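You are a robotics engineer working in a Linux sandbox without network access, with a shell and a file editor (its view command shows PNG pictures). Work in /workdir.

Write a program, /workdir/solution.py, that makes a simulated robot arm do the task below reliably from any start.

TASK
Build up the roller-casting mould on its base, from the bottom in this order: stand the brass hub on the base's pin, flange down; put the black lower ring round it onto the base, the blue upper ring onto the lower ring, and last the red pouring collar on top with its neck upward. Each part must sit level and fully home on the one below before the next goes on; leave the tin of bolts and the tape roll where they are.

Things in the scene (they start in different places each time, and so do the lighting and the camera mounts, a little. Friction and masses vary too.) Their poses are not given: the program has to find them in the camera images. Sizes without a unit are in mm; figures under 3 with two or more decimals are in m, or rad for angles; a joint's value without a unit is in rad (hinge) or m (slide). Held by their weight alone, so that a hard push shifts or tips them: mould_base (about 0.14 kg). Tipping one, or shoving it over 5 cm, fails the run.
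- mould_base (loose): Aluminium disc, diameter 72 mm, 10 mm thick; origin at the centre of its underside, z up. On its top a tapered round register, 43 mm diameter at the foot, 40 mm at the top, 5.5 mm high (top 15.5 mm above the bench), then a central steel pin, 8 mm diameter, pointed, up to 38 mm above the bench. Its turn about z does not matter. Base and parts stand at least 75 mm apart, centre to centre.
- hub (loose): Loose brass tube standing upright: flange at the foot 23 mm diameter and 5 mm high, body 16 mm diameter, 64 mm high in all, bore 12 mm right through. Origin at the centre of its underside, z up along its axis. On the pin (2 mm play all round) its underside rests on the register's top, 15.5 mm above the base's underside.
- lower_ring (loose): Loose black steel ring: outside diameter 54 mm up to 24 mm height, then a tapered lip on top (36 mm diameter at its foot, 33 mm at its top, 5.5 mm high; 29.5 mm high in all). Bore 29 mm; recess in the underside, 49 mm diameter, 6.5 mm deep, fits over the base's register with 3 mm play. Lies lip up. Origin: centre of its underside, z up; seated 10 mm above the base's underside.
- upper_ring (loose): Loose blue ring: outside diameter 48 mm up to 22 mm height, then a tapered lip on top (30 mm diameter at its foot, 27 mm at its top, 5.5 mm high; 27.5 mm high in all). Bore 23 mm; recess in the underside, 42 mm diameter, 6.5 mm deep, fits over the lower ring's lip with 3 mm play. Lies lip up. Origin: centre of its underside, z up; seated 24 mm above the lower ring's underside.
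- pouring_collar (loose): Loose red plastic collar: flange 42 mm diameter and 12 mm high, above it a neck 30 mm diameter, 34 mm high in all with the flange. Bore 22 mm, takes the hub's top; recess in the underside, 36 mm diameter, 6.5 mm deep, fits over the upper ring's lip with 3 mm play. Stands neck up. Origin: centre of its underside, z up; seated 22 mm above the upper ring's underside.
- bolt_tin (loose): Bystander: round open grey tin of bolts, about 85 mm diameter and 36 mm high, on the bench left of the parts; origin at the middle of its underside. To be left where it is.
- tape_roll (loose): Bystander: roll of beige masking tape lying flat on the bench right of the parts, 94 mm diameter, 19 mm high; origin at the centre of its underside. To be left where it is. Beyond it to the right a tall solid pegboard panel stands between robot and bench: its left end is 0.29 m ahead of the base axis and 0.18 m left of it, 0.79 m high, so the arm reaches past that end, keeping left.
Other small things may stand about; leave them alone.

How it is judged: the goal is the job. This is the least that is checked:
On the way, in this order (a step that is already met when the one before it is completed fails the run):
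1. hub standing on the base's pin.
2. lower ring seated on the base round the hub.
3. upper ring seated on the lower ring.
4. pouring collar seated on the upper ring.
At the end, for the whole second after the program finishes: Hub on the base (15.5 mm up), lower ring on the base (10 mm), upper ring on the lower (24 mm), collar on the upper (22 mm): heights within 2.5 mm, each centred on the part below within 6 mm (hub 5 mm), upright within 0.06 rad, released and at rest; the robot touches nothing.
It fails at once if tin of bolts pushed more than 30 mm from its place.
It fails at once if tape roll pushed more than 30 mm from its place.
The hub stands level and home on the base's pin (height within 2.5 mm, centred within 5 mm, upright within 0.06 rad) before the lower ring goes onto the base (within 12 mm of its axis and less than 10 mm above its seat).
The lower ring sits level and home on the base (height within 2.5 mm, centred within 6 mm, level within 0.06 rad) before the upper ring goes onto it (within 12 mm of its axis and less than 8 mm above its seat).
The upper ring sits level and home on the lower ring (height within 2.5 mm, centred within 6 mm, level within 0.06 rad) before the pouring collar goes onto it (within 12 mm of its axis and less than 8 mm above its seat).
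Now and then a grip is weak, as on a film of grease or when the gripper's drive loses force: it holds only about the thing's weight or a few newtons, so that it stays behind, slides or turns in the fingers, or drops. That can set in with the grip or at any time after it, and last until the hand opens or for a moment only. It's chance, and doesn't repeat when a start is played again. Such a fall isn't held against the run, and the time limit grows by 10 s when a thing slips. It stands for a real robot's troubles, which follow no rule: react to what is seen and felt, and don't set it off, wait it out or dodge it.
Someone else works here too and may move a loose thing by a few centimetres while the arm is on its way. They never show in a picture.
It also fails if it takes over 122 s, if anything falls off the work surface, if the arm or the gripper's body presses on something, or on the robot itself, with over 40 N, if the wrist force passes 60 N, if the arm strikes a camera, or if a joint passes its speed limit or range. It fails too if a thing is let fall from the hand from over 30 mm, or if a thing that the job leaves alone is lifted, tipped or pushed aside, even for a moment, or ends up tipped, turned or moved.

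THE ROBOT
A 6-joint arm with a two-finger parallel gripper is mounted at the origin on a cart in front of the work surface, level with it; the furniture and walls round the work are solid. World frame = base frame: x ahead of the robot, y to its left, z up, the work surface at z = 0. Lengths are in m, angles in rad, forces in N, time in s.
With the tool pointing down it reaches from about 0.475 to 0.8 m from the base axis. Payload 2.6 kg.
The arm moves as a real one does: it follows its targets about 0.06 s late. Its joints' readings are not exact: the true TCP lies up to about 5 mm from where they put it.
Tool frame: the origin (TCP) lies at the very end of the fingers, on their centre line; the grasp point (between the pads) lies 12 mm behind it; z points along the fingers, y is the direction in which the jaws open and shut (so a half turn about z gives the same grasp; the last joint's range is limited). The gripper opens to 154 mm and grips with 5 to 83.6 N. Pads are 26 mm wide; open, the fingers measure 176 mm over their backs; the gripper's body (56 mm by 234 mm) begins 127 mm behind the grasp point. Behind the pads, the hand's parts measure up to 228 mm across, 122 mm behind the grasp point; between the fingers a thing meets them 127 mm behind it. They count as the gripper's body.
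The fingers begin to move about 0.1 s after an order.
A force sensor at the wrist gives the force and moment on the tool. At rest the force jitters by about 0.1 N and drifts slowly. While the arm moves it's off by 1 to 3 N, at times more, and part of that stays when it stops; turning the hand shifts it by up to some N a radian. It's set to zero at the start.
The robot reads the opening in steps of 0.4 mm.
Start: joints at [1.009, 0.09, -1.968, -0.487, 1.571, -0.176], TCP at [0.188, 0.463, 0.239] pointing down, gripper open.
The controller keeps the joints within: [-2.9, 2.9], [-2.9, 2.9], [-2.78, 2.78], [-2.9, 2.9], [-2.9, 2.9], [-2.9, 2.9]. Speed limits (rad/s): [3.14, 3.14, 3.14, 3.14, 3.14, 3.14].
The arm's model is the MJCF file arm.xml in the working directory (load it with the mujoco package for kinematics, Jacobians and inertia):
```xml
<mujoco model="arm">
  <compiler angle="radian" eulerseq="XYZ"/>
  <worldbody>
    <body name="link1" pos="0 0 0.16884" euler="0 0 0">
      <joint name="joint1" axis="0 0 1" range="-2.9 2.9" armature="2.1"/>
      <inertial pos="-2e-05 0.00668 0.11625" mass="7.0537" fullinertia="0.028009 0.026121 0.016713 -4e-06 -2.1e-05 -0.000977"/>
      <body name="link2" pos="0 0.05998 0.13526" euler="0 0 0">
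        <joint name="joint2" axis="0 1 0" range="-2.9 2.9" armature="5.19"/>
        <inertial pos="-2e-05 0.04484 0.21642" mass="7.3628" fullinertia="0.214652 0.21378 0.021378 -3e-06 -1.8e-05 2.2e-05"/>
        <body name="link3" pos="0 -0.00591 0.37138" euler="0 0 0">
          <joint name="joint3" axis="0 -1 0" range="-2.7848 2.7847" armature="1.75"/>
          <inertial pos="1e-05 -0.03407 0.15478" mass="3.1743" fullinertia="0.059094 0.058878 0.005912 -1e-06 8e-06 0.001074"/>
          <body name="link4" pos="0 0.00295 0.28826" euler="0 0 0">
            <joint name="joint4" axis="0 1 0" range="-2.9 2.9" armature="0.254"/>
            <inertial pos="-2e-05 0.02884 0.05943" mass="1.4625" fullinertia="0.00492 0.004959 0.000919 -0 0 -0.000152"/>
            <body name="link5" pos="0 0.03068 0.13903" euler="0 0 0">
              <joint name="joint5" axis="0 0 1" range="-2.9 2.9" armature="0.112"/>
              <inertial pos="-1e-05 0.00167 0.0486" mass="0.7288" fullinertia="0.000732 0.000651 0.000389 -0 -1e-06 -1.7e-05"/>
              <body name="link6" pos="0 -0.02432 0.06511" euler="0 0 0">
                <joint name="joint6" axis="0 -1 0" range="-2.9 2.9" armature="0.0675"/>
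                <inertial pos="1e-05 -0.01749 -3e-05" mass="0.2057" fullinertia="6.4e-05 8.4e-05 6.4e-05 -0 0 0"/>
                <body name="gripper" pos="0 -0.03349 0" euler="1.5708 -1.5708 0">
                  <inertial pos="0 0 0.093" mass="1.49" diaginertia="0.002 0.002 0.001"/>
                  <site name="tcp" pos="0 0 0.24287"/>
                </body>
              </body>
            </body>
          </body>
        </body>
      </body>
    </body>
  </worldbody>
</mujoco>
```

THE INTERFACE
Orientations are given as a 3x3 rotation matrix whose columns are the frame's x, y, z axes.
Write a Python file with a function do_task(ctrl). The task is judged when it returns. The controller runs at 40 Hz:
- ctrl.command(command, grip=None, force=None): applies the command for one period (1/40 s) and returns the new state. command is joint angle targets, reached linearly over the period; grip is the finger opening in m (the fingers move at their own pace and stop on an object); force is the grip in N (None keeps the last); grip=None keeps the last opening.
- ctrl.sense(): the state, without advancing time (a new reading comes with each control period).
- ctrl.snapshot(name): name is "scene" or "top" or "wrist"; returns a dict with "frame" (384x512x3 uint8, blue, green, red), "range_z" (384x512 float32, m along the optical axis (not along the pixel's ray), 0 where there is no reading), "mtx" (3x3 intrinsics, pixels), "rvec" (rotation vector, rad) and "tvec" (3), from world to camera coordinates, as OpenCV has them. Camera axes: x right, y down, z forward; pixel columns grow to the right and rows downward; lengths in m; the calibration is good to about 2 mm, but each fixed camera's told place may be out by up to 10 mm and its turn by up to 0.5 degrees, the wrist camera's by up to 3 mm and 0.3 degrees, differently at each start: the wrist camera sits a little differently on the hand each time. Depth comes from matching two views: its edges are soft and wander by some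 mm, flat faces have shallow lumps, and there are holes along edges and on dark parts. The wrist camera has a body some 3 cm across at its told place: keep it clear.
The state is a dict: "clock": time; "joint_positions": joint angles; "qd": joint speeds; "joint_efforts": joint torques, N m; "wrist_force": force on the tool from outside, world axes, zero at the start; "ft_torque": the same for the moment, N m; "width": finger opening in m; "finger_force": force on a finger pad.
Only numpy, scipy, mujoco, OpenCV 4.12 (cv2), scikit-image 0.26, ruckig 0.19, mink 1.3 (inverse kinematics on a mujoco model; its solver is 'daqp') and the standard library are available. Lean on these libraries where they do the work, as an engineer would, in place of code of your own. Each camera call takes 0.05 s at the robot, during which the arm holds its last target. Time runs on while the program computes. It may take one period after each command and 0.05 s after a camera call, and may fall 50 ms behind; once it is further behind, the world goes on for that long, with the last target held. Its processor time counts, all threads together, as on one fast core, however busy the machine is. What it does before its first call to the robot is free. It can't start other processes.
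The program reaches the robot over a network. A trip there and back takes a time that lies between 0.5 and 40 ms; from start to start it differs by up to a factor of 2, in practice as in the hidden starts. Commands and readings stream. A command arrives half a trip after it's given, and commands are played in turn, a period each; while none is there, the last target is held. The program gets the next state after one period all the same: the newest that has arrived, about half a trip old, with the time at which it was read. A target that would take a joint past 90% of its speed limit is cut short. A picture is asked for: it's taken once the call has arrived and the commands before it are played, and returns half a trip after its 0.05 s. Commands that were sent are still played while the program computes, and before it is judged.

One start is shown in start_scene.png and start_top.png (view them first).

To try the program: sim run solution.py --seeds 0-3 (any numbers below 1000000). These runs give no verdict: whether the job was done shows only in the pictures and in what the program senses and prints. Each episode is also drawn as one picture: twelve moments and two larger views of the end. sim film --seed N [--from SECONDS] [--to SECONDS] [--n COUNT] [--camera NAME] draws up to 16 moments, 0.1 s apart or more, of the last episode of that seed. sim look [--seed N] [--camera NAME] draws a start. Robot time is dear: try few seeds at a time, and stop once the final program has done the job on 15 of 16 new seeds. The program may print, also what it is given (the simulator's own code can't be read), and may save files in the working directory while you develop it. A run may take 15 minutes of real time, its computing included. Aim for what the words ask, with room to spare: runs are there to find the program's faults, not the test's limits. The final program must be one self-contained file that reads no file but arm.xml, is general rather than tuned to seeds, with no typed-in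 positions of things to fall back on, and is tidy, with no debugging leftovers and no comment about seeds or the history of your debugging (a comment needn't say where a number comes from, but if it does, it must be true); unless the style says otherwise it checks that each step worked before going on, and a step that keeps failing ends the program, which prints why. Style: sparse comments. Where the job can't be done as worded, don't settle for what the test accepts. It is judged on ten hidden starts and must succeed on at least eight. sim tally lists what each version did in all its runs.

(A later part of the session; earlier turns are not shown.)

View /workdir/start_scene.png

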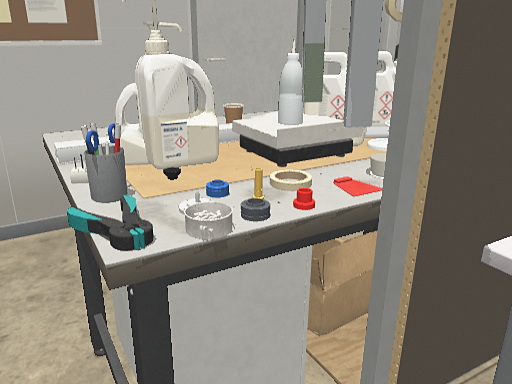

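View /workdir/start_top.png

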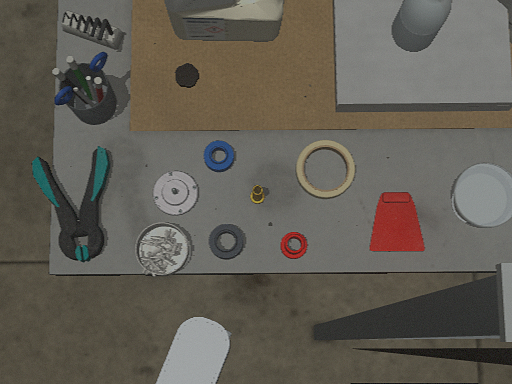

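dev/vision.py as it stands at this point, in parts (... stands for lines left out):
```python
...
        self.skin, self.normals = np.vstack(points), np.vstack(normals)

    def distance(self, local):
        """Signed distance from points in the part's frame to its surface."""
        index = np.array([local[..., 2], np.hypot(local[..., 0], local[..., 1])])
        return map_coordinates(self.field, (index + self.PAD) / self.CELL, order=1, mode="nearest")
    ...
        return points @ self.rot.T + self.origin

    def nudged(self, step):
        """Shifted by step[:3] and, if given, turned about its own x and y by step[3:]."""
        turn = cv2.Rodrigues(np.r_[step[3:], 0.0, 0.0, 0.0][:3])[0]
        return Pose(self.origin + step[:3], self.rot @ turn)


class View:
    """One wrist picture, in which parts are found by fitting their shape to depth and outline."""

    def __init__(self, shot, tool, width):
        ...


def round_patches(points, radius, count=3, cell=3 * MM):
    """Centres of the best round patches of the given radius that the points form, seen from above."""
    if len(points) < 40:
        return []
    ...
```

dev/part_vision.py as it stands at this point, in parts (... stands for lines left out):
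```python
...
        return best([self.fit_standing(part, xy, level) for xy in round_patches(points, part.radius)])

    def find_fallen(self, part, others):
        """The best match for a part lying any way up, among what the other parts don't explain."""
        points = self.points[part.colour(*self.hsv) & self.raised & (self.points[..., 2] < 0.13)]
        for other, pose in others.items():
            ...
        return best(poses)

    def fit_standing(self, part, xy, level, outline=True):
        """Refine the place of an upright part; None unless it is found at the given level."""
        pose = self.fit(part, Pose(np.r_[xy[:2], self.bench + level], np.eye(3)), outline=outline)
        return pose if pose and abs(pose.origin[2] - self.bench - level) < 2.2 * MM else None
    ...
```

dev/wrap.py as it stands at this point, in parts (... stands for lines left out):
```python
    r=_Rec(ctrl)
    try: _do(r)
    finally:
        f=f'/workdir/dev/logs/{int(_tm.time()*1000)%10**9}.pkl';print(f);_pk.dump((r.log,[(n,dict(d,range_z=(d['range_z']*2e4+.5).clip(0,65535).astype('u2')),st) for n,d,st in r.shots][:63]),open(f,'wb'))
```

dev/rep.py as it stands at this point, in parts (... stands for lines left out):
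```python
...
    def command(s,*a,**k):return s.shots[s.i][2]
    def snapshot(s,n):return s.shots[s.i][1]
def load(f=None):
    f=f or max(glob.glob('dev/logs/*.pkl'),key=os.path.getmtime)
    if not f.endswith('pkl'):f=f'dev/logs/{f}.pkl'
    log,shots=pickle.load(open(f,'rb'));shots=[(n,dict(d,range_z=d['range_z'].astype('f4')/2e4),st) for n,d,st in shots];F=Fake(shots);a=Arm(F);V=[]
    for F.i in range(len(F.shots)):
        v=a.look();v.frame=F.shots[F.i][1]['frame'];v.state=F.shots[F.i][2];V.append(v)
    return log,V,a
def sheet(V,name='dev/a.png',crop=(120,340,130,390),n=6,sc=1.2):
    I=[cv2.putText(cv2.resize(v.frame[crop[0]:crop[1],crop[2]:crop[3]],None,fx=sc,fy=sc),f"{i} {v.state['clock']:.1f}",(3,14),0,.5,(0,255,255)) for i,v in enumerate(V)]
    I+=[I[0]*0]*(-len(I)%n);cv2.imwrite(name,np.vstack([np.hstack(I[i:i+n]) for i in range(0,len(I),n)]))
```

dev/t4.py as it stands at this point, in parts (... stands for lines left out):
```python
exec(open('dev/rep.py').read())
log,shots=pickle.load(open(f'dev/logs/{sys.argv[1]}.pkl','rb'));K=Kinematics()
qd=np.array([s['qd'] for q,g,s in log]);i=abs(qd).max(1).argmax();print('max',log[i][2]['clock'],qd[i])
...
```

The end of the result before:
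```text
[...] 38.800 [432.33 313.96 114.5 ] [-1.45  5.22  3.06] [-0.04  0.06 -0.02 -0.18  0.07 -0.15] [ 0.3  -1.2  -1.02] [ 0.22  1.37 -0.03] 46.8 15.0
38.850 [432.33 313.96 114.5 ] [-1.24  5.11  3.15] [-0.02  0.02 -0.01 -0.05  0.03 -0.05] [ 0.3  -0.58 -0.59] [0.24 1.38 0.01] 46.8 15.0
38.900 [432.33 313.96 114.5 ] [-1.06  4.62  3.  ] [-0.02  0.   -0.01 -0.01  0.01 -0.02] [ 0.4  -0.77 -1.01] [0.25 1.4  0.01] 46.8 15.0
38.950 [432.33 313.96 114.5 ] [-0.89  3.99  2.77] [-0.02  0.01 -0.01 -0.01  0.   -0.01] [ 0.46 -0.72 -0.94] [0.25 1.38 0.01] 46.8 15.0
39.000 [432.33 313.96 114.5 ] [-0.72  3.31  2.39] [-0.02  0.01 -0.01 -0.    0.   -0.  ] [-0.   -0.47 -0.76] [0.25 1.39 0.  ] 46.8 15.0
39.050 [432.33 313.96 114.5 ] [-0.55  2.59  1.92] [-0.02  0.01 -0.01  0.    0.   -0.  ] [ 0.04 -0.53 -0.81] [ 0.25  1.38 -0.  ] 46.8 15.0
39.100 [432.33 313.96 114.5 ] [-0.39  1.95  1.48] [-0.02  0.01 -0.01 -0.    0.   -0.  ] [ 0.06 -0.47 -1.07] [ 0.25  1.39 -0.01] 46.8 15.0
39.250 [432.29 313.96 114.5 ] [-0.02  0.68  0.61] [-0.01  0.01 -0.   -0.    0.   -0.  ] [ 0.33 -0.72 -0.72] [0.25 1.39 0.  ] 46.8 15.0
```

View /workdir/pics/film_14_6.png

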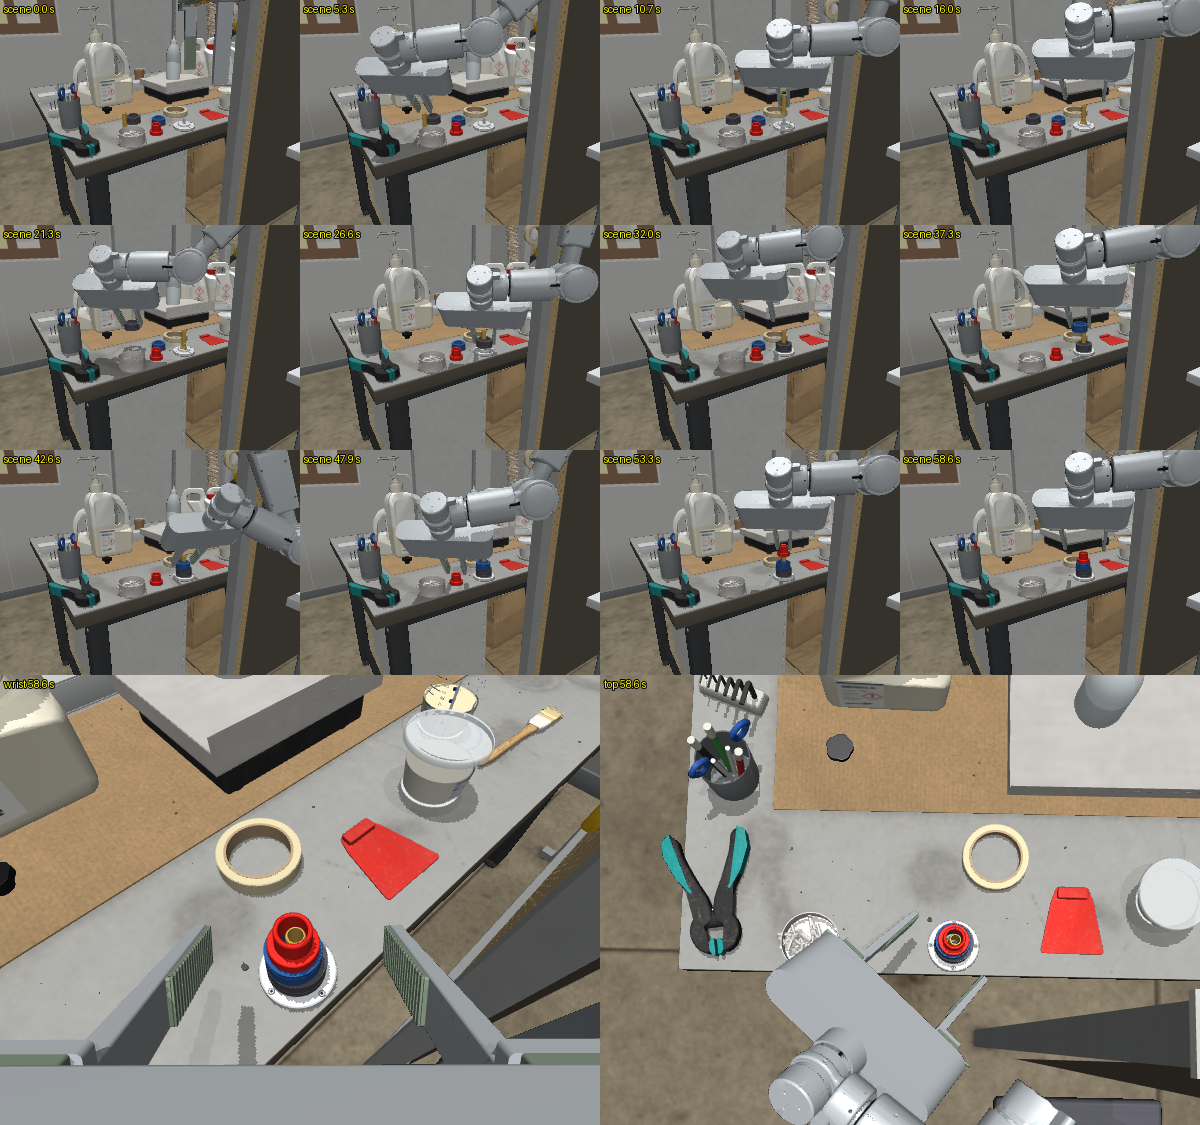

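```bash
cd /workdir; cat > solution.py <<'E'
"""Build the roller-casting mould: hub, lower ring, upper ring and pouring collar onto the base.

With the hand pointing straight down the forearm would cross the pegboard, so the hand works
leaning to the left about its jaw axis, which keeps the pads vertical. The carried part and its
seat are both measured with the wrist camera, so most of the arm's and the camera's error cancels.
"""
from dataclasses import dataclass

import cv2
import mink
import mujoco
import numpy as np
from ruckig import InputParameter, Ruckig, Synchronization, Trajectory
from scipy.interpolate import make_interp_spline
from scipy.ndimage import distance_transform_edt, map_coordinates
from scipy.optimize import least_squares
from scipy.spatial.transform import Rotation
from skimage.feature import peak_local_max

MM = 1e-3
UP = np.array([0.0, 0.0, 1.0])
PERIOD = 1 / 40

PAD_HALF, FINGER_THICK = 13 * MM, 11 * MM
JAW_GAP = 7 * MM
GRIP_FORCE = 30.0
JOINT_SPEED = 1.6
ELBOW_FOLD = -2.42

PEGBOARD = [((0.278, 0.17), (0.317, 0.219)), ((0.255, -0.6), (0.30, 0.18))]  # end post and panel, in plan
GAP_PLANNED, GAP_SETTLED, GAP_LEAST = 22 * MM, 15 * MM, 9 * MM  # from the forearm to the pegboard
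WORK_RING = (0.44, 0.87)

# A stance is (x, y, z, bearing, lean): the TCP's place, and which way and how far the hand leans.
SURVEYS = np.array([[0.40, 0.48, 0.19, 2.5, 0.6], [0.46, 0.51, 0.17, 2.4, 0.7], [0.36, 0.44, 0.16, 2.5, 0.6]])
LEFT = 2.4
BEARINGS = LEFT + np.linspace(-0.5, 0.5, 11)
LEANS = np.arange(0.56, 1.05, 0.08)
TRAVEL_HEIGHT = 0.115

LINEAR_LIGHT = ((np.arange(256) / 128) ** 2.2 * 128).astype(np.float32)
FAIR_MATCH, GOOD_MATCH = 0.45, 0.6
ATTEMPTS = 6


class Setback(Exception):
    """A step went wrong in a way that another try may mend."""


class Failure(Exception):
    """The job cannot go on."""


def unit(vectors):
    return vectors / np.linalg.norm(vectors, axis=-1, keepdims=True)


def toward(bearing):
    return np.stack([np.cos(bearing), np.sin(bearing), np.zeros_like(bearing)], axis=-1)


def spokes(count):
    return toward(np.linspace(0, 2 * np.pi, count, endpoint=False))


def apart(a, b):
    return np.linalg.norm(a[..., :2] - b[..., :2], axis=-1)


@dataclass
class Pose:
    origin: np.ndarray
    rot: np.ndarray
    score: float = 0.0

    @property
    def axis(self):
        return self.rot[:, 2]

    @property
    def tilt(self):
        return np.arccos(np.clip(self.axis[2], -1, 1))

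    def to_local(self, points):
        return (points - self.origin) @ self.rot

    def to_world(self, points):
        return points @ self.rot.T + self.origin

    def compose(self, inner):
        return Pose(self.to_world(inner.origin), self.rot @ inner.rot)

    def relative(self, outer):
        return Pose(self.to_local(outer.origin), self.rot.T @ outer.rot)

    def nudged(self, step):
        """Shifted by step[:3] and, if given, turned about its own x and y by step[3:]."""
        turn = cv2.Rodrigues(np.r_[step[3:], 0.0, 0.0, 0.0][:3])[0]
        return Pose(self.origin + step[:3], self.rot @ turn)


def upright(origin):
    return Pose(origin, np.eye(3))


def best(poses):
    return max(filter(None, poses), key=lambda pose: pose.score, default=None)


# ---------------------------------------------------------------- parts

class Part:
    """A solid of revolution, given by its (radius, height) section, counter-clockwise. Arguments in mm."""

    CELL, BORDER = 0.125 * MM, 20 * MM

    def __init__(self, name, section, colour, contrast, grip_width=0, grip_height=0, seat=0):
        self.name = name
        self.colour = colour  # test on hue, saturation, and brightness relative to the bench
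        self.contrast = np.float32(contrast)  # BGR mix in which the part is brighter than its surroundings
        self.grip_width, self.grip_height = grip_width * MM, grip_height * MM
        self.seat = seat * MM  # height of its underside in the finished mould
        section = np.array(section) * MM
        self.faces = list(zip(section, np.roll(section, -1, axis=0)))
        self.radius, self.height = section.max(axis=0)

        size = (np.array([self.height, self.radius]) + 2 * self.BORDER) / self.CELL
        solid = np.zeros(size.astype(int), np.uint8)
        cv2.fillPoly(solid, [np.rint((section + self.BORDER) / self.CELL).astype(np.int32)], 1)
        self.field = (distance_transform_edt(1 - solid) - distance_transform_edt(solid)) * self.CELL

        points, normals = [], []
        for a, b in self.faces:
            count = max(1, round(np.linalg.norm(b - a) / (3 * MM)))
            dr, dz = unit(b - a)
            for r, z in a + np.outer((np.arange(count) + 0.5) / count, b - a):
                out = spokes(max(0, round(2 * np.pi * r / (3 * MM))))
                points.append(r * out + z * UP)
                normals.append(dz * out - dr * UP)
        self.skin, self.normals = np.vstack(points), np.vstack(normals)

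    def distance(self, local):
        """Signed distance from points in the part's frame to its surface."""
        index = np.array([local[..., 2], np.hypot(local[..., 0], local[..., 1])])
        return map_coordinates(self.field, (index + self.BORDER) / self.CELL, order=1, mode="nearest")

    def outline(self, eye):
        """Points of the silhouette seen from eye, and the outward direction at each."""
        points, tangents = [], []
        bearing, spread = np.arctan2(eye[1], eye[0]), np.hypot(eye[0], eye[1])
        for (r, z), (r2, z2) in self.faces:
            if r < 5 * MM or (self is BASE and z == 0):  # the base's wall can be as grey as the bench
                continue
            out = spokes(round(2 * np.pi * r / (1.5 * MM)))
            points.append(r * out + z * UP)
            tangents.append(np.cross(UP, out))
            if r == r2 and z2 - z > 10 * MM and spread > r:
                for side in toward(bearing + np.array([-1, 1]) * np.arccos(r / spread)):
                    points.append(r * side + np.outer(np.arange(z + 2 * MM, z2, 3 * MM), UP))
                    tangents.append(np.tile(UP, (len(points[-1]), 1)))
        points, tangents = np.vstack(points), np.vstack(tangents)
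        rays = unit(eye - points)
        steps = np.geomspace(1 * MM, 70 * MM, 22)
        along = points[:, None] + rays[:, None] * np.r_[-steps, steps][:, None]
        grazing = self.distance(along).min(axis=1) > -0.15 * MM
        points, across = points[grazing], unit(np.cross(tangents, rays)[grazing])
        outward = self.distance(points + MM * across) - self.distance(points - MM * across)
        return points, across * np.sign(outward)[:, None]


# The base's radius is that of its top face, inside the chamfer.
BASE = Part("base", [(-5, 0), (35.2, 0), (35.2, 10), (21.5, 10), (20, 15.5), (4, 15.5), (4, 32), (0, 38), (-5, 38)],
            lambda h, s, v: (s < 70) & (v > 0.55), (0.33, 0.33, 0.33))
HUB = Part("hub", [(6, 0), (11.5, 0), (11.5, 5), (8, 5), (8, 64), (6, 64)],
           lambda h, s, v: (h > 10) & (h < 30) & (s > 95), (-1, 0, 0.3),
           grip_width=16, grip_height=20, seat=15.5)
LOWER = Part("lower ring",
             [(14.5, 6.5), (24.5, 6.5), (24.5, 0), (27, 0), (27, 24), (18, 24), (16.5, 29.5), (14.5, 29.5)],
             lambda h, s, v: (s < 90) & (v < 1.0), (-0.33, -0.33, -0.33),
             grip_width=54, grip_height=5, seat=10)
UPPER = Part("upper ring",
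             [(11.5, 6.5), (21, 6.5), (21, 0), (24, 0), (24, 22), (15, 22), (13.5, 27.5), (11.5, 27.5)],
             lambda h, s, v: (h > 98) & (h < 122) & (s > 90), (0.3, 0, -1),
             grip_width=48, grip_height=5, seat=34)
COLLAR = Part("pouring collar", [(11, 6.5), (18, 6.5), (18, 0), (21, 0), (21, 12), (15, 12), (15, 34), (11, 34)],
              lambda h, s, v: ((h < 9) | (h > 171)) & (s > 110), (0, -1, 0.3),
              grip_width=30, grip_height=17, seat=56)
ORDER = [HUB, LOWER, UPPER, COLLAR]
GUIDES = {HUB: [BASE], LOWER: [BASE, HUB], UPPER: [LOWER, HUB], COLLAR: [UPPER, HUB]}


# ---------------------------------------------------------------- vision

def camera_pose(shot):
    rot = cv2.Rodrigues(shot["rvec"])[0].T
    return Pose(-rot @ shot["tvec"], rot)


def back_project(shot):
    depth, k = shot["range_z"], shot["mtx"]
    rows, cols = np.indices(depth.shape)
    rays = np.dstack([(cols - k[0, 2]) / k[0, 0], (rows - k[1, 2]) / k[1, 1], np.ones(depth.shape)])
    return camera_pose(shot).to_world(rays * depth[..., None])


def round_patches(points, radius, count=3, cell=3 * MM):
    """Centres of the best round patches of the given radius that the points form, seen from above."""
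    if len(points) < 40:
        return []
    corner = points[:, :2].min(axis=0) - 2 * radius
    cells = ((points[:, :2] - corner) / cell).astype(int)
    grid = np.zeros(cells.max(axis=0) + int(2 * radius / cell), np.float32)
    grid[tuple(cells.T)] = 1
    half = int(radius / cell) + 3
    spread = np.hypot(*np.mgrid[-half:half + 1, -half:half + 1]) * cell
    kernel = (spread <= radius) - 0.7 * ((spread > radius + cell) & (spread <= half * cell))
    peaks = peak_local_max(cv2.filter2D(grid, -1, kernel), min_distance=half, threshold_rel=0.3,
                           num_peaks=count, exclude_border=False)
    return corner + (peaks + 0.5) * cell


class View:
    """One wrist picture, in which parts are found by fitting their shape to depth and outline."""

    def __init__(self, shot, tool, width, jaw_centre):
        self.tool, self.camera, self.k = tool, camera_pose(shot), shot["mtx"]
        self.depth, self.points = shot["range_z"], back_project(shot)
        self.nearest = cv2.erode(np.where(self.depth > 0, self.depth, np.inf), np.ones((5, 5), np.uint8))
        self.light = cv2.LUT(shot["frame"], LINEAR_LIGHT)

        x, y, z = np.moveaxis(tool.to_local(self.points), -1, 0)
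        fingers = (abs(x) < 20 * MM) & (z < 2 * MM) & (abs(abs(y - jaw_centre) - (width + FINGER_THICK) / 2) < 7 * MM)
        hand = (self.depth > 0) & (fingers | ((z < -0.1) & (self.depth < 0.14)))
        self.hand = cv2.dilate(hand.astype(np.uint8), np.ones((5, 5), np.uint8)) > 0

        reach, height = np.hypot(self.points[..., 0], self.points[..., 1]), self.points[..., 2]
        self.valid = (self.depth > 0) & ~self.hand & (reach > WORK_RING[0]) & (reach < WORK_RING[1])
        hue, sat, val = cv2.split(cv2.cvtColor(shot["frame"], cv2.COLOR_BGR2HSV))
        bench = self.valid & (abs(height) < 8 * MM) & (sat < 70)
        self.bench = np.median(height[bench & (apart(self.points, tool.origin) < 0.16)])
        self.hsv = hue, sat, val / np.percentile(val[bench], 70)
        self.raised = self.valid & (height > self.bench + 4 * MM)

    def project(self, points):
        local = self.camera.to_local(points)
        return local[:, :2] / local[:, 2:] * np.diag(self.k)[:2] + self.k[:2, 2], local[:, 2]

    def index(self, pixels):
        cols, rows = np.clip(np.rint(pixels).astype(int), 0, np.array(self.depth.shape[::-1]) - 1).T
        return rows, cols

    def find(self, part, level=0.0, near=None):
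        """The best match for an upright part with its underside at level above the bench, or None."""
        points = self.points[part.colour(*self.hsv) & self.raised]
        rise = (points[:, 2] - self.bench - level) / part.height
        points = points[(rise > 0.2) & (rise < (0.5 if part is BASE else 1.1))]
        if near is not None:
            points = points[apart(points, near) < 0.06 + part.radius]
        pose = best(self.fit_standing(part, xy, level) for xy in round_patches(points, part.radius))
        return pose if pose and pose.score > GOOD_MATCH else None

    def find_fallen(self, part, others):
        """The best match for a part lying any way up, among what the other parts don't explain."""
        points = self.points[part.colour(*self.hsv) & self.raised & (self.points[..., 2] < 0.13)]
        for other, pose in others.items():
            points = points[other.distance(pose.to_local(points)) > 3 * MM]
        poses = []
        for xy in round_patches(points, part.radius, count=5):
            patch = points[apart(points, xy) < max(part.radius + 5 * MM, part.height)]
            top = np.percentile(patch[:, 2], 95)
            for axis in [UP, -UP, *spokes(8)]:
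                if axis[2]:
                    middle = np.r_[xy, top - part.height / 2]
                else:
                    middle = np.r_[np.median(patch[:, :2], axis=0), top - part.radius]
                start = Pose(middle - axis * part.height / 2, Rotation.align_vectors(axis, UP)[0].as_matrix())
                rough = self.fit(part, start, free_tilt=True, outline=False)
                poses.append(rough and self.fit(part, rough, free_tilt=True))
            if best(poses) and best(poses).score > 0.75:
                break
        pose = best(poses)
        return pose if pose and pose.score > GOOD_MATCH else None

    def fit_standing(self, part, xy, level=0.0, outline=True):
        """Refine the place of an upright part; None unless it is found at the given level."""
        pose = self.fit(part, upright(np.r_[xy[:2], self.bench + level]), outline=outline)
        return pose if pose and abs(pose.origin[2] - self.bench - level) < 3 * MM else None

    def fit(self, part, pose, free_tilt=False, outline=True):
        """Refine a rough pose, first on depth alone, then on the outline too; None if the part is not there."""
        colour = part.colour(*self.hsv)
        cloud = self.points[colour & self.raised]
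        cloud = cloud[np.linalg.norm(cloud - pose.origin, axis=1) < part.height + part.radius + 20 * MM]
        channel = self.light @ part.contrast if outline else None
        scale = np.array([MM, MM, MM, 0.03, 0.03])[:5 if free_tilt else 3]
        stages = [(12, 0), (5, 0)] + ([(3, 3.0), (3, 1.5), (3, 1.0)] if outline else [])
        support, local = 1.0, []
        for gate, search in stages:
            points = cloud[part.distance(pose.to_local(cloud)) < gate * MM]
            if len(points) < 40:
                return None
            points = points[::1 + len(points) // 400]
            if search:
                local, normals, found, support = self.match_edges(part, pose, colour, channel, search)

            def residuals(steps):
                trial = pose.nudged((steps - 1) * scale)
                depth_errors = part.distance(trial.to_local(points)) / MM
                if len(local) < 10:
                    return depth_errors
                off = np.sum((self.project(trial.to_world(local))[0] - found) * normals, axis=1)
                return np.r_[0.4 * depth_errors, 2.5 * (off - 0.7 * off.mean())]  # forgives an evenly thin outline

            steps = least_squares(residuals, np.ones(len(scale)), loss="cauchy", diff_step=0.05,
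                                  f_scale=1.0 if search else gate / 4, max_nfev=8).x
            pose = pose.nudged((steps - 1) * scale)
        pose.score = support * self.coverage(part, pose, colour)
        return pose if pose.score > FAIR_MATCH else None

    def match_edges(self, part, pose, colour, channel, search):
        """Pair points of the expected outline with steps in the picture about search pixels away at most."""
        local, outward = part.outline(pose.to_local(self.camera.origin))
        pixels, depth = self.project(pose.to_world(local))
        normals = unit(self.project(pose.to_world(local + MM * outward))[0] - pixels)
        unhidden = self.nearest[self.index(pixels + 2 * normals)] > depth - 12 * MM
        offsets = np.arange(-6, 6.1, 0.25)
        line = pixels[:, None] + normals[:, None] * offsets[:, None]
        profile = map_coordinates(channel, [line[..., 1], line[..., 0]], order=1, mode="nearest")
        fall, offsets = profile[:, :-6] - profile[:, 6:], offsets[3:-3]
        peak = np.argmax(fall * np.exp(-0.5 * (offsets / (1.5 * search)) ** 2), axis=1)
        around = abs(offsets - offsets[peak, None]) <= 1.25
        strength = (fall * around).max(axis=1)
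        weights = np.maximum(fall - 0.6 * strength[:, None], 1e-6) * around
        shift = weights @ offsets / weights.sum(axis=1)
        found = pixels + shift[:, None] * normals
        good = unhidden & (strength > 4) & colour[self.index(found - 1.5 * normals)]
        support = np.sum(good & (abs(shift) < 1.5)) / max(unhidden.sum(), 20)
        return local[good], normals[good], found[good], support

    def coverage(self, part, pose, colour):
        """The share of the part's unhidden surface that is seen where it should be."""
        facing = np.sum(unit(pose.to_local(self.camera.origin) - part.skin) * part.normals, axis=1).clip(0)
        pixels, depth = self.project(pose.to_world(part.skin))
        at = self.index(pixels)
        agree = colour[at] & (abs(part.distance(pose.to_local(self.points[at]))) < 3 * MM)
        hidden = ~self.valid[at] | (self.depth[at] < depth - 4 * MM)
        return facing[agree].sum() / max(facing[agree | ~hidden].sum(), 0.15 * facing.sum())

    def clutter(self, known):
        """Points of everything that stands on the bench but the known parts, given as {part: pose}."""
        skip = self.hand.astype(np.uint8)
        for part, pose in known.items():
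            skip[self.index(self.project(pose.to_world(part.skin))[0])] = 1
        keep = self.raised & (cv2.dilate(skip, np.ones((9, 9), np.uint8)) == 0)
        return self.points[keep & (cv2.medianBlur(keep.astype(np.uint8), 3) > 0)]


# ---------------------------------------------------------------- arm

def tool_pose(stance):
    side, lean = toward(stance[3]), stance[4]
    z = -np.sin(lean) * side - np.cos(lean) * UP
    x = -np.cos(lean) * side + np.sin(lean) * UP
    return Pose(np.array(stance[:3]), np.column_stack([x, np.cross(z, x), z]))


def stance_at(point, in_tool, bearing, lean):
    """The stance that brings the tool's point in_tool to point."""
    return np.r_[point - tool_pose([0, 0, 0, bearing, lean]).rot @ in_tool, bearing, lean]


def at_height(stance, z):
    return np.r_[stance[:2], z, stance[3:]]


def timed_line(start, goal, speeds, accelerations):
    """A straight line from rest to rest, one point per control period, the start included."""
    request = InputParameter(len(start))
    request.current_position, request.target_position = list(start), list(goal)
    request.max_velocity, request.max_acceleration = speeds, accelerations
    request.max_jerk = [6 * a for a in accelerations]
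    request.synchronization = Synchronization.Phase
    path = Trajectory(len(start))
    Ruckig(len(start)).calculate(request, path)
    times = np.linspace(0, path.duration, int(path.duration / PERIOD) + 2)
    return np.array([path.at_time(t)[0] for t in times])


def columns(points, cell=4 * MM):
    """Thin points out to a grid and fill in the space below them."""
    cells, which = np.unique(np.rint(points[:, :2] / cell), axis=0, return_inverse=True)
    tops = np.zeros(len(cells))
    np.maximum.at(tops, which, points[:, 2].clip(max=0.25))
    filled = np.vstack([np.column_stack([cells * cell, tops - drop]) for drop in np.arange(0, 0.25, 3 * cell)])
    return filled[filled[:, 2] > 0]


def hand_clearance(stance, width, obstacles):
    """Distance from the nearest obstacle to the hand, as its jaws move between width and open."""
    local = tool_pose(stance).to_local(obstacles)
    local[:, 1] = abs(local[:, 1])
    finger = (-PAD_HALF, width / 2, -0.14), (PAD_HALF, width / 2 + JAW_GAP + FINGER_THICK, 0.0)
    body = (-0.028, 0.0, -0.3), (0.028, 0.117, -0.134)
    return min(np.linalg.norm(local - local.clip(*box), axis=1).min(initial=1.0) for box in (finger, body))


class Kinematics:
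    def __init__(self):
        spec = mujoco.MjSpec.from_file("arm.xml")
        shape, forearm = mujoco.mjtGeom, spec.body("link3")
        for low, high in np.array(PEGBOARD):
            spec.worldbody.add_geom(type=shape.mjGEOM_BOX, pos=np.r_[(low + high) / 2, 0.4],
                                    size=np.r_[(high - low) / 2, 0.4])
        forearm.add_geom(type=shape.mjGEOM_CAPSULE, fromto=[0, -0.034, 0, 0, -0.054, 0.288], size=[0.045, 0, 0])
        forearm.add_geom(type=shape.mjGEOM_CYLINDER, fromto=[0, 0, 0.288, 0, -0.099, 0.288], size=[0.055, 0, 0])
        self.model = spec.compile()
        self.config = mink.Configuration(self.model)
        self.task = mink.FrameTask("tcp", "site", position_cost=1.0, orientation_cost=0.3, lm_damping=1e-3)

    def forward(self, joints):
        self.config.update(joints)
        site = self.config.data.site("tcp")
        return Pose(site.xpos.copy(), site.xmat.reshape(3, 3).copy())

    def inverse(self, stance, guess, gap):
        """Joint angles for a stance; None if it is out of reach or nearer than gap to the pegboard."""
        pose = tool_pose(stance)
        self.task.set_target(mink.SE3.from_rotation_and_translation(mink.SO3.from_matrix(pose.rot), pose.origin))
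        self.config.update(guess)
        for _ in range(15):
            if abs(self.task.compute_error(self.config)).max() < 3e-5:
                room = min(mujoco.mj_geomDistance(self.model, self.config.data, board, link, 0.1, None)
                           for board in (0, 1) for link in (2, 3))
                return self.config.q if room >= gap else None
            self.config.integrate_inplace(mink.solve_ik(self.config, [self.task], 1.0, "daqp", damping=1e-6), 1.0)
        return None


class Arm:
    def __init__(self, ctrl):
        self.kinematics = Kinematics()
        self.ctrl = ctrl
        self.state = ctrl.sense()
        self.joints = np.array(self.state["joint_positions"])
        self.stance = None
        self.opening = None
        self.mount = None  # the tool's pose in the wrist camera's frame
        self.jaw_centre = 0.0  # the tool y at which that camera sees the middle between the jaws

    def step(self, count=1):
        for _ in range(count):
            self.state = self.ctrl.command(self.joints, grip=self.opening, force=GRIP_FORCE)

    def settle(self):
        self.step(4)
        for _ in range(16):
            if abs(self.state["qd"]).max() < 0.02:
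                break
            self.step()

    def unfold(self, stance):
        """Go from the start to a first stance, turning the camera to the hand's upper side."""
        goal = self.kinematics.inverse(stance, self.joints + [0, 0, 0, 0, 0, np.pi / 2], GAP_PLANNED)
        for joints in timed_line(self.joints, goal, [JOINT_SPEED] * 6, [2.5] * 6):
            self.joints = joints
            self.step()
        self.stance = stance

    def calibrate(self):
        self.step(24)
        shot = self.ctrl.snapshot("wrist")
        tool = self.kinematics.forward(self.state["joint_positions"])
        self.mount = camera_pose(shot).relative(tool)
        x, y, z = tool.to_local(back_project(shot)[shot["range_z"] > 0]).T
        pads = y[(abs(x) < 0.02) & (abs(y) < 0.1) & (z > -0.05) & (z < -0.005)]
        self.jaw_centre = (np.median(pads[pads > 0]) + np.median(pads[pads < 0])) / 2

    def look(self):
        self.settle()
        shot = self.ctrl.snapshot("wrist")
        return View(shot, camera_pose(shot).compose(self.mount), self.state["width"], self.jaw_centre)

    def reaches(self, stance, gap):
        joints = self.kinematics.inverse(stance, self.joints, gap)
        return joints is not None and joints[2] > ELBOW_FOLD

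    def move(self, goal, speed=0.3, stop=lambda: False):
        """Go straight to a stance; False if stop() ended the move early."""
        stances = timed_line(self.stance, goal, [speed] * 3 + [1.0] * 2, [min(0.9, 0.1 + 3 * speed)] * 3 + [2.5] * 2)
        joints = [self.joints]
        for stance in stances[1:]:
            joints.append(self.kinematics.inverse(stance, joints[-1], GAP_LEAST))
            if joints[-1] is None:
                raise Setback("the way is out of reach or too near the pegboard")
        slowdown = max(1.0, abs(np.diff(joints, axis=0)).max() / PERIOD / JOINT_SPEED)
        path = make_interp_spline(np.linspace(0, 1, len(stances)), np.hstack([stances, joints]), k=1)
        for point in path(np.linspace(0, 1, round(len(stances) * slowdown))[1:]):
            self.stance, self.joints = point[:5], point[5:]
            self.step()
            if stop():
                return False
        return True

    def lower(self, z, speed, limit, stop=lambda: False):
        """Go down to z; False if a lasting force over limit, or stop(), halted the hand first."""
        self.settle()
        rest = self.state["wrist_force"]

        def push():
            return np.linalg.norm(self.state["wrist_force"] - rest)

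        for _ in range(6):
            if self.move(at_height(self.stance, z), speed, lambda: push() > limit or stop()):
                return True
            reached = self.kinematics.forward(self.state["joint_positions"]).origin[2]
            self.stance = at_height(self.stance, reached)
            self.joints = self.kinematics.inverse(self.stance, self.joints, 0.0)
            self.step(6)
            if push() > limit / 2 or stop():
                break
        return False

    def set_jaws(self, opening):
        self.opening = opening
        widths = []
        while len(widths) < 10 or (len(widths) < 60 and np.ptp(widths[-4:]) > 0.5 * MM):
            self.step()
            widths.append(self.state["width"])

    def rise(self):
        self.move(at_height(self.stance, max(self.stance[2], TRAVEL_HEIGHT)), 0.12)


# ---------------------------------------------------------------- job

class Job:
    def __init__(self, ctrl):
        self.arm = Arm(ctrl)
        self.view = None
        self.poses = {}
        self.placed = []
        self.held = None  # the carried part's pose in the tool frame
        top = back_project(ctrl.snapshot("top")).reshape(-1, 3)
        beyond_arm = top[:, 0] > PEGBOARD[0][1][0] + 0.05
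        self.clutter = top[beyond_arm & (top[:, 2] > 0.075) & (top[:, 2] < 0.5)]

    def run(self):
        self.arm.unfold(SURVEYS[0])
        self.arm.calibrate()
        self.survey()
        self.look_at_mould()
        self.track_mould(self.placed)
        for part in ORDER:
            self.install(part)
            self.placed.append(part)
            print(f"{part.name} is home")

    def install(self, part):
        spare_spot = self.poses[part].origin
        for attempt in range(ATTEMPTS):
            try:
                if attempt:
                    self.search(part)
                    if apart(self.poses[part].origin, self.poses[BASE].origin) < 10 * MM and self.is_home(part):
                        return
                self.pick(part)
                if self.poses[part].origin[2] < 20 * MM and apart(self.poses[part].origin, self.seat_of(part)) > 0.07:
                    spare_spot = self.poses[part].origin
                self.place(part)
                if self.is_home(part):
                    return
                raise Setback("it is not home")
            except Setback as trouble:
                print(f"{part.name}: {trouble}")
                self.let_go(part, spare_spot)
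        raise Failure(f"gave up on the {part.name} after {ATTEMPTS} tries")

    # Looking

    def look(self):
        self.view = self.arm.look()

    def look_at_mould(self):
        self.arm.rise()
        self.arm.opening = 0.11
        for aside in (0.02, 0.04, 0.07, 0.10):
            stance = at_height(np.r_[self.poses[BASE].origin + aside * toward(LEFT), LEFT, 0.8], TRAVEL_HEIGHT)
            if self.arm.reaches(stance, GAP_PLANNED):
                break
        self.arm.move(stance)
        self.look()

    def survey(self):
        for stance in SURVEYS:
            self.arm.move(stance)
            self.look()
            self.poses = {part: self.poses.get(part) or self.view.find(part) for part in [BASE] + ORDER}
            if all(self.poses.values()):
                self.clutter = np.vstack([self.clutter, self.view.clutter(self.poses)])
                return
        raise Failure("could not find the " + ", ".join(part.name for part, pose in self.poses.items() if not pose))

    def search(self, part):
        """Find a part again, first from where the hand is, then from further up."""
        self.arm.set_jaws(0.13)
        for stance in [self.arm.stance, *SURVEYS]:
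            self.arm.move(stance)
            self.look()
            self.track_mould(self.placed)
            others = {other: pose for other, pose in self.poses.items() if other is not part}
            pose = (self.view.find(part) or self.view.find(part, part.seat, self.poses[BASE].origin)
                    or self.view.find_fallen(part, others))
            if pose:
                self.poses[part] = pose
                if pose.tilt < 0.6:
                    return
        raise Failure(f"the {part.name} " + ("has fallen over" if self.poses[part].tilt >= 0.6 else "is not to be seen"))

    def track(self, part):
        """Update the pose of a part that waits to be picked; returns how far it has moved."""
        view, old = self.view, self.poses[part]
        if old.tilt == 0 and old.origin[2] < view.bench + 5 * MM:
            new = view.fit_standing(part, old.origin)
        else:
            new = view.fit(part, old, free_tilt=True)
        if new is None or new.score < GOOD_MATCH:
            new = best([new, view.find(part, near=old.origin)])
        if new is None:
            raise Setback("lost sight of it")
        self.poses[part] = new
        return np.linalg.norm(new.origin - old.origin)

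    def track_mould(self, stack):
        """Update the base and the parts on it, led by the highest in sight; False if none is."""
        view = self.view
        for lead in reversed([BASE] + stack):
            old = self.poses[lead].origin
            found = view.fit_standing(lead, old, lead.seat)
            if found is None or (found.score < GOOD_MATCH and apart(found.origin, old) > 3 * MM):
                found = view.find(lead, lead.seat, old)
            if found:
                break
        else:
            return False
        for part in [BASE] + stack:
            expected = self.poses[part].origin + found.origin - old
            pose = found if part is lead else view.fit_standing(part, expected, part.seat)
            trusted = pose and pose.score > GOOD_MATCH and apart(pose.origin, expected) < 5 * MM
            self.poses[part] = pose if trusted else upright(expected)
        return True

    def mould_in_place(self):
        """A rough check that works with the mould half hidden by the hand."""
        base = self.view.fit_standing(BASE, self.poses[BASE].origin, outline=False)
        return base is not None and apart(base.origin, self.poses[BASE].origin) < 5 * MM

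    def track_held(self, part):
        """Look at the carried part and update its place in the hand; returns how far it has slid down."""
        self.look()
        view = self.view
        expected = view.tool.compose(self.held)
        starts = (expected.nudged(-drop * MM * UP) for drop in (0, 8, 16, 28))
        pose = next(filter(None, (view.fit(part, start, free_tilt=True) for start in starts)), None)
        if pose is None or not self.gripping(part):
            raise Setback("it slipped")
        if pose.tilt < 0.045:  # too little for the camera to tell from upright
            pose = view.fit(part, upright(pose.origin)) or pose
        self.poses[part], self.held = pose, view.tool.relative(pose)
        return expected.origin[2] - pose.origin[2]

    def gripping(self, part):
        return abs(self.arm.state["width"] - part.grip_width) < 3 * MM

    def is_home(self, part):
        self.look_at_mould()
        view, expected = self.view, self.poses[part].origin
        pose = view.fit_standing(part, expected, part.seat) or view.find(part, part.seat, expected)
        if pose is None:
            return False
        self.poses[part] = pose
        if apart(pose.origin, self.seat_of(part)) > 4 * MM:
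            self.track_mould(self.placed)
        self.track_mould(self.placed + [part])
        free, seat = view.fit(part, pose, free_tilt=True), self.seat_of(part)
        level = free is not None and free.tilt < 0.06
        return level and apart(pose.origin, seat) < 4 * MM and pose.origin[2] < seat[2] + 1.8 * MM

    # Planning

    def seat_of(self, part):
        """Where the part belongs: between the axes of the hub and of the part below, as both have play."""
        centre = np.mean([self.poses[guide].origin for guide in GUIDES[part]], axis=0)
        return np.r_[centre[:2], self.view.bench + part.seat]

    def grip_point(self, part):
        """Where the pads' lowest corners go."""
        pose = self.poses[part]
        middle = pose.origin + pose.axis * (part.grip_height + 10 * MM)
        return np.r_[middle[:2], pose.origin[2] + part.grip_height]

    def obstacles(self, part, around):
        parts = [pose.to_world(other.skin) for other, pose in self.poses.items() if other is not part]
        points = np.vstack([self.clutter, self.view.clutter(self.poses), *parts])
        return columns(points[apart(points, around) < 0.25])

    def best_stance(self, part, point, in_tool, lean, obstacles, gap):
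        """(merit, stance) that brings in_tool to point with the most room; the stance is None if none is in reach."""
        options = []
        for bearing in BEARINGS:
            stance = stance_at(point, in_tool, bearing, lean)
            room = min(hand_clearance(stance, part.grip_width, obstacles), 15 * MM)
            options.append((room - 3 * MM * abs(bearing - LEFT) - 5 * MM * lean, stance))
        options.sort(key=lambda option: -option[0])
        return next((option for option in options if self.arm.reaches(option[1], gap)), (-np.inf, None))

    def plan_grip(self, part):
        """The stance to grip in. Its lean has to suit the seat too, as the part must stay upright."""
        corner = np.array([-PAD_HALF, self.arm.jaw_centre, 0.0])
        here, there = self.grip_point(part), self.seat_of(part) + part.grip_height * UP
        around_here, around_there = self.obstacles(part, here), self.obstacles(part, there)
        options = []
        for lean in LEANS:
            merit, stance = self.best_stance(part, here, corner, lean, around_here, GAP_PLANNED)
            if stance is not None:
                merit_there = self.best_stance(part, there, corner, lean, around_there, GAP_PLANNED)[0]
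                options.append((min(merit, merit_there) + 0.1 * merit, stance))
        merit, stance = max(options, key=lambda option: option[0], default=(-np.inf, None))
        if merit == -np.inf:
            raise Setback("it or its seat is out of reach")
        return stance

    def holding_at(self, point, bearing):
        """The stance in which the carried part stands upright at point."""
        return stance_at(point, self.held.origin, bearing, np.arctan2(self.held.axis[0], -self.held.axis[2]))

    def delivery_bearing(self, part, point):
        lean = self.holding_at(point, LEFT)[4]
        stance = self.best_stance(part, point, self.held.origin, lean, self.obstacles(part, point), GAP_SETTLED)[1]
        if stance is None:
            raise Setback("its place is out of reach with this grip")
        return stance[3]

    def hovering(self, part, point):
        """The place above point at which the carried part clears the mould."""
        return np.r_[point[:2], self.view.bench + (BASE.height if part is HUB else HUB.seat + HUB.height) + 14 * MM]

    # Handling

    def carry(self, part, stance, speed):
        if not self.arm.move(stance, speed, lambda: not self.gripping(part)):
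            raise Setback("it slipped")

    def lift(self, part):
        underside = tool_pose(self.arm.stance).to_world(self.held.origin)
        short = self.hovering(part, underside)[2] - underside[2]
        if short > 2 * MM:
            self.carry(part, at_height(self.arm.stance, self.arm.stance[2] + short), 0.15)

    def approach(self, part):
        """Bring the open jaws just above the part, following it if it is moved; returns the stance to grip in."""
        arm = self.arm
        for _ in range(4):
            arm.rise()
            arm.opening = part.grip_width + 0.05
            grip, planned = self.plan_grip(part), self.grip_point(part)
            above = part.height - part.grip_height + 12 * MM
            arm.move(at_height(grip, max(TRAVEL_HEIGHT, grip[2] + above)))
            self.look()
            if self.track(part) > 4 * MM:
                continue
            arm.opening = part.grip_width + 2 * JAW_GAP
            arm.move(grip + np.r_[self.grip_point(part) - planned + above * UP, 0, 0], 0.15)
            self.look()
            if self.track(part) < 4 * MM:
                return grip + np.r_[self.grip_point(part) - planned, 0, 0]
        raise Setback("it does not stay put")

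    def pick(self, part):
        arm = self.arm
        grip = self.approach(part)
        arm.move(at_height(grip, arm.stance[2]))
        if not arm.lower(grip[2], 0.05, 7.0):
            raise Setback("the fingers met something")
        arm.set_jaws(0.0)
        if not self.gripping(part):
            raise Setback("the grip missed")
        self.held = tool_pose(grip).relative(self.poses[part])
        self.held.origin[1] = arm.jaw_centre
        self.carry(part, at_height(grip, grip[2] + 12 * MM), 0.1)
        if self.track_held(part) > 4 * MM:
            raise Setback("it slides in the fingers")

    def place(self, part):
        arm = self.arm

        def lost():
            return not self.gripping(part)

        for _ in range(4):
            seat = self.seat_of(part)
            bearing = self.delivery_bearing(part, seat)
            self.lift(part)
            self.carry(part, self.holding_at(self.hovering(part, seat), bearing), 0.25)
            self.track_held(part)
            if self.mould_in_place():
                self.carry(part, self.holding_at(self.hovering(part, seat), bearing), 0.15)
                z = self.holding_at(seat, bearing)[2]
                if arm.lower(z + 9 * MM, 0.025 if part is HUB else 0.045, 6.0, lost):
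                    arm.lower(z - 3 * MM, 0.012, 4.0, lost)
                self.track_held(part)
                if self.poses[part].origin[2] < self.view.bench + part.seat + 2 * MM and self.mould_in_place():
                    self.release(part)
                    return
                self.lift(part)
            # Step to the left, staying over the bench, to see the mould past the carried part.
            self.carry(part, arm.stance + [-0.015, 0.07, 0, 0, 0], 0.2)
            self.track_held(part)
            self.track_mould(self.placed)
        raise Setback("it does not go home")

    def release(self, part):
        self.arm.set_jaws(max(part.grip_width, self.arm.state["width"]) + 2 * JAW_GAP)
        self.held = None

    def let_go(self, part, spot):
        """Empty the hand without dropping anything, and get clear."""
        arm = self.arm
        try:
            if self.held and self.gripping(part):
                if apart(tool_pose(arm.stance).to_world(self.held.origin), self.poses[part].origin) > 10 * MM \
                        or self.poses[part].origin[2] > 20 * MM or apart(self.poses[part].origin, spot) > 10 * MM:
                    self.lift(part)
                    self.carry(part, self.holding_at(self.hovering(part, spot), self.delivery_bearing(part, spot)), 0.2)
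                arm.lower(self.view.bench + PAD_HALF * np.sin(arm.stance[4]) + 2 * MM, 0.035, 4.0)
        except Setback as trouble:
            if self.gripping(part):
                raise Failure(f"cannot put the {part.name} down: {trouble}") from trouble
        self.release(part)
        arm.rise()


def do_task(ctrl):
    try:
        Job(ctrl).run()
    except (Setback, Failure) as trouble:
        print(f"stopped: {trouble}")
E
python - <<'E'
s=open('/workdir/solution.py').read()
# simpler put-down rule: straight down where it was just picked up, otherwise at the spare spot
s=s.replace('''                if apart(tool_pose(arm.stance).to_world(self.held.origin), self.poses[part].origin) > 10 * MM \\
                        or self.poses[part].origin[2] > 20 * MM or apart(self.poses[part].origin, spot) > 10 * MM:
''','''                if apart(tool_pose(arm.stance).to_world(self.held.origin), spot) > 10 * MM:
''').replace("def let_go(self, part, spot):\n        \"\"\"Empty the hand without dropping anything, and get clear.\"\"\"\n        arm = self.arm\n","def let_go(self, part):\n        \"\"\"Empty the hand without dropping anything, and get clear.\"\"\"\n        arm, spot = self.arm, self.spare_spot\n")
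s=s.replace("        spare_spot = self.poses[part].origin\n        for attempt","        for attempt")
s=s.replace('''                if self.poses[part].origin[2] < 20 * MM and apart(self.poses[part].origin, self.seat_of(part)) > 0.07:
                    spare_spot = self.poses[part].origin
''','').replace("self.let_go(part, spare_spot)","self.let_go(part)")
s=s.replace('''        grip = self.approach(part)
''','''        grip = self.approach(part)
        if self.poses[part].origin[2] < self.view.bench + 2 * MM:
            self.spare_spot = self.poses[part].origin
''')
s=s.replace('''in the tool frame
        top''','''in the tool frame
        self.spare_spot = None  # where it last stood on the bench
        top''')
s=s.replace("    def install(self, part):\n","    def install(self, part):\n        self.spare_spot = self.poses[part].origin\n")
open('/workdir/solution.py','w').write(s)
E
cat > dev/wrap.py <<'E'


import pickle as _pk, time as _tm
_r=lambda x,n=1:np.round(np.asarray(x)*1e3,n)
def _hook(name,after):
    f=getattr(Job,name)
    def g(self,*a):
        before={p:o.origin.copy() for p,o in self.poses.items() if o}
        out=f(self,*a);after(self,before,out,*a);return out
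    setattr(Job,name,g)
_t=lambda j:f"   {j.arm.state['clock']:.1f}"
_hook('survey',lambda j,b,o:print(_t(j),'survey',[round(float(p.score),2) for p in j.poses.values()]))
_hook('plan_grip',lambda j,b,o,p:print(_t(j),'plan',o.round(3),'room',_r(hand_clearance(o,p.grip_width,j.obstacles(p,o)))))
_hook('track',lambda j,b,o,p:(o>.002 or j.poses[p].score<.7) and print(_t(j),'track',_r(j.poses[p].origin-b[p]),round(j.poses[p].score,2)))
_hook('track_held',lambda j,b,o,p:(abs(o)>.001 or j.poses[p].score<.65 or j.poses[p].tilt>0) and print(_t(j),'held slid',_r(o),round(j.poses[p].score,2),round(j.poses[p].tilt,3)))
_hook('track_mould',lambda j,b,o,st:(not o or apart(j.poses[BASE].origin,b[BASE])>.002) and print(_t(j),'mould',o,_r(j.poses[BASE].origin-b[BASE])))
_hook('mould_in_place',lambda j,b,o:o or print(_t(j),'mould not in place'))
_hook('search',lambda j,b,o,p:print(_t(j),'search',_r(j.poses[p].origin),j.poses[p].axis.round(2),round(j.poses[p].score,2)))
_hook('is_home',lambda j,b,o,p:print(_t(j),'home',o,_r(j.poses[p].origin-j.seat_of(p)),round(j.poses[p].score,2),round(getattr(j.view.fit(p,j.poses[p],True),'tilt',9),3)))
class _Rec:
    def __init__(s,c): s.c=c;s.log=[];s.shots=[]
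    def sense(s): return s.c.sense()
    def command(s,q,grip=None,force=None):
        grip,force=_fault(s,grip,force)
        st=s.c.command(q,grip=grip,force=force);s.log.append((np.array(q),grip,st));return st
    def snapshot(s,n):
        d=s.c.snapshot(n);s.shots.append((n,d,s.log[-1][2] if s.log else None));return d
def _fault(s,grip,force):return grip,force
_do=do_task
def do_task(ctrl):
    r=_Rec(ctrl)
    try: _do(r)
    finally:
        f=f'/workdir/dev/logs/{int(_tm.time()*1000)%10**9}.pkl';print(f);_pk.dump((r.log,[(n,dict(d,range_z=(d['range_z']*2e4+.5).clip(0,65535).astype('u2')),st) for n,d,st in r.shots][:63]),open(f,'wb'))
E
cat > dev/rep.py <<'E'
import sys,pickle,glob,time,os
exec(open('solution.py').read())
np.set_printoptions(precision=2,suppress=True,linewidth=200)
class Fake:
    def __init__(s,shots):s.shots=[x for x in shots if x[0]=='wrist'];s.i=0
    def sense(s):return s.shots[s.i][2]
    def command(s,*a,**k):return s.shots[s.i][2]
    def snapshot(s,n):return s.shots[s.i][1]
def load(f=None):
    f=f or max(glob.glob('dev/logs/*.pkl'),key=os.path.getmtime)
    if not f.endswith('pkl'):f=f'dev/logs/{f}.pkl'
    log,shots=pickle.load(open(f,'rb'));shots=[(n,dict(d,range_z=d['range_z'].astype('f4')/2e4),st) for n,d,st in shots];F=Fake(shots);a=Arm(F);a.calibrate();V=[]
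    for F.i in range(len(F.shots)):
        v=a.look();v.frame=F.shots[F.i][1]['frame'];v.state=F.shots[F.i][2];V.append(v)
    return log,V,a
def sheet(V,name='dev/a.png',crop=(120,340,130,390),n=6,sc=1.2):
    I=[cv2.putText(cv2.resize(v.frame[crop[0]:crop[1],crop[2]:crop[3]],None,fx=sc,fy=sc),f"{i} {v.state['clock']:.1f}",(3,14),0,.5,(0,255,255)) for i,v in enumerate(V)]
    I+=[I[0]*0]*(-len(I)%n);cv2.imwrite(name,np.vstack([np.hstack(I[i:i+n]) for i in range(0,len(I),n)]))
E
cat > dev/t5.py <<'E'
exec(open('dev/rep.py').read())
# offline: is the rough base check sound at the lowered poses, and how high do false matches score?
GOOD_MATCH=FAIR_MATCH=0.2
for f in sorted(glob.glob('dev/logs/*.pkl'))[-5:]:
    log,V,a=load(f);print(f,len(V))
    if len(V)<20:continue
    base=V[0].find(BASE).origin;out=[]
    for v in V:
        if apart(v.tool.origin,base)<.02 and v.state['finger_force']>5:
            b=v.fit_standing(BASE,base,outline=False)
            w=[v.fit_standing(BASE,base+.018*d,outline=False) for d in spokes(6)]
            w=[(round(apart(x.origin,base+.018*d)*1e3),round(float(x.score),2)) for x,d in zip(w,spokes(6)) if x and apart(x.origin,base+.018*d)<.008]
            out.append((round(v.tool.origin[2]*1e3),b and (round(float(apart(b.origin,base))*1e3,1),round(float(b.score),2)),w))
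    print(out)
    print([[(lambda o:o and round(float(o.score),2))(v.find(P)) for P in (HUB,LOWER,UPPER,COLLAR)] for v in V[-3:]])
E
python dev/t5.py
```

```text
dev/logs/220787600.pkl 25
[(83, (0.7, 1.0), []), (47, (1.0, 0.96), [(3, 0.46)]), (108, (1.5, 0.98), []), (24, (1.3, 0.94), []), (104, (1.0, 0.94), []), (46, (1.1, 0.82), []), (121, (1.1, 0.87), []), (83, (1.0, 0.76), [])]
[[None, None, None, None], [None, None, None, None], [None, 0.24, None, None]]
dev/logs/221046688.pkl 29
[(84, (3.9, 0.96), []), (46, (1.1, 0.99), []), (112, (0.9, 1.0), []), (26, (1.4, 0.95), []), (112, (1.2, 0.97), []), (50, (1.3, 0.96), []), (124, (1.2, 0.84), []), (84, (1.4, 0.87), [])]
[[None, None, None, None], [None, None, None, None], [None, None, None, None]]
dev/logs/221054193.pkl 29
[(86, (1.9, 0.99), []), (47, (1.1, 0.99), []), (110, (1.5, 0.98), []), (27, (1.4, 0.94), []), (116, (3.0, 0.95), []), (53, (2.9, 0.95), []), (125, (1.2, 0.94), []), (85, (1.2, 0.94), [])]
[[None, None, None, None], [None, None, None, None], [None, None, None, None]]
dev/logs/221056336.pkl 29
[(85, (0.9, 0.97), []), (47, (1.0, 0.95), []), (111, (0.8, 0.99), []), (26, (0.9, 0.91), []), (109, (0.5, 0.95), []), (46, (0.4, 0.91), []), (124, (0.2, 0.93), []), (84, (0.6, 0.94), [])]
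[[None, None, None, None], [None, None, None, None], [None, None, None, None]]
dev/logs/221076686.pkl 29
[(82, (1.2, 0.99), []), (43, (1.2, 1.0), []), (107, (1.7, 0.99), []), (23, (1.8, 0.96), []), (109, (2.1, 0.98), []), (48, (1.8, 0.96), []), (120, (2.2, 0.9), []), (82, (2.2, 0.97), [])]
[[None, None, None, None], [None, None, None, None], [None, None, None, None]]
```

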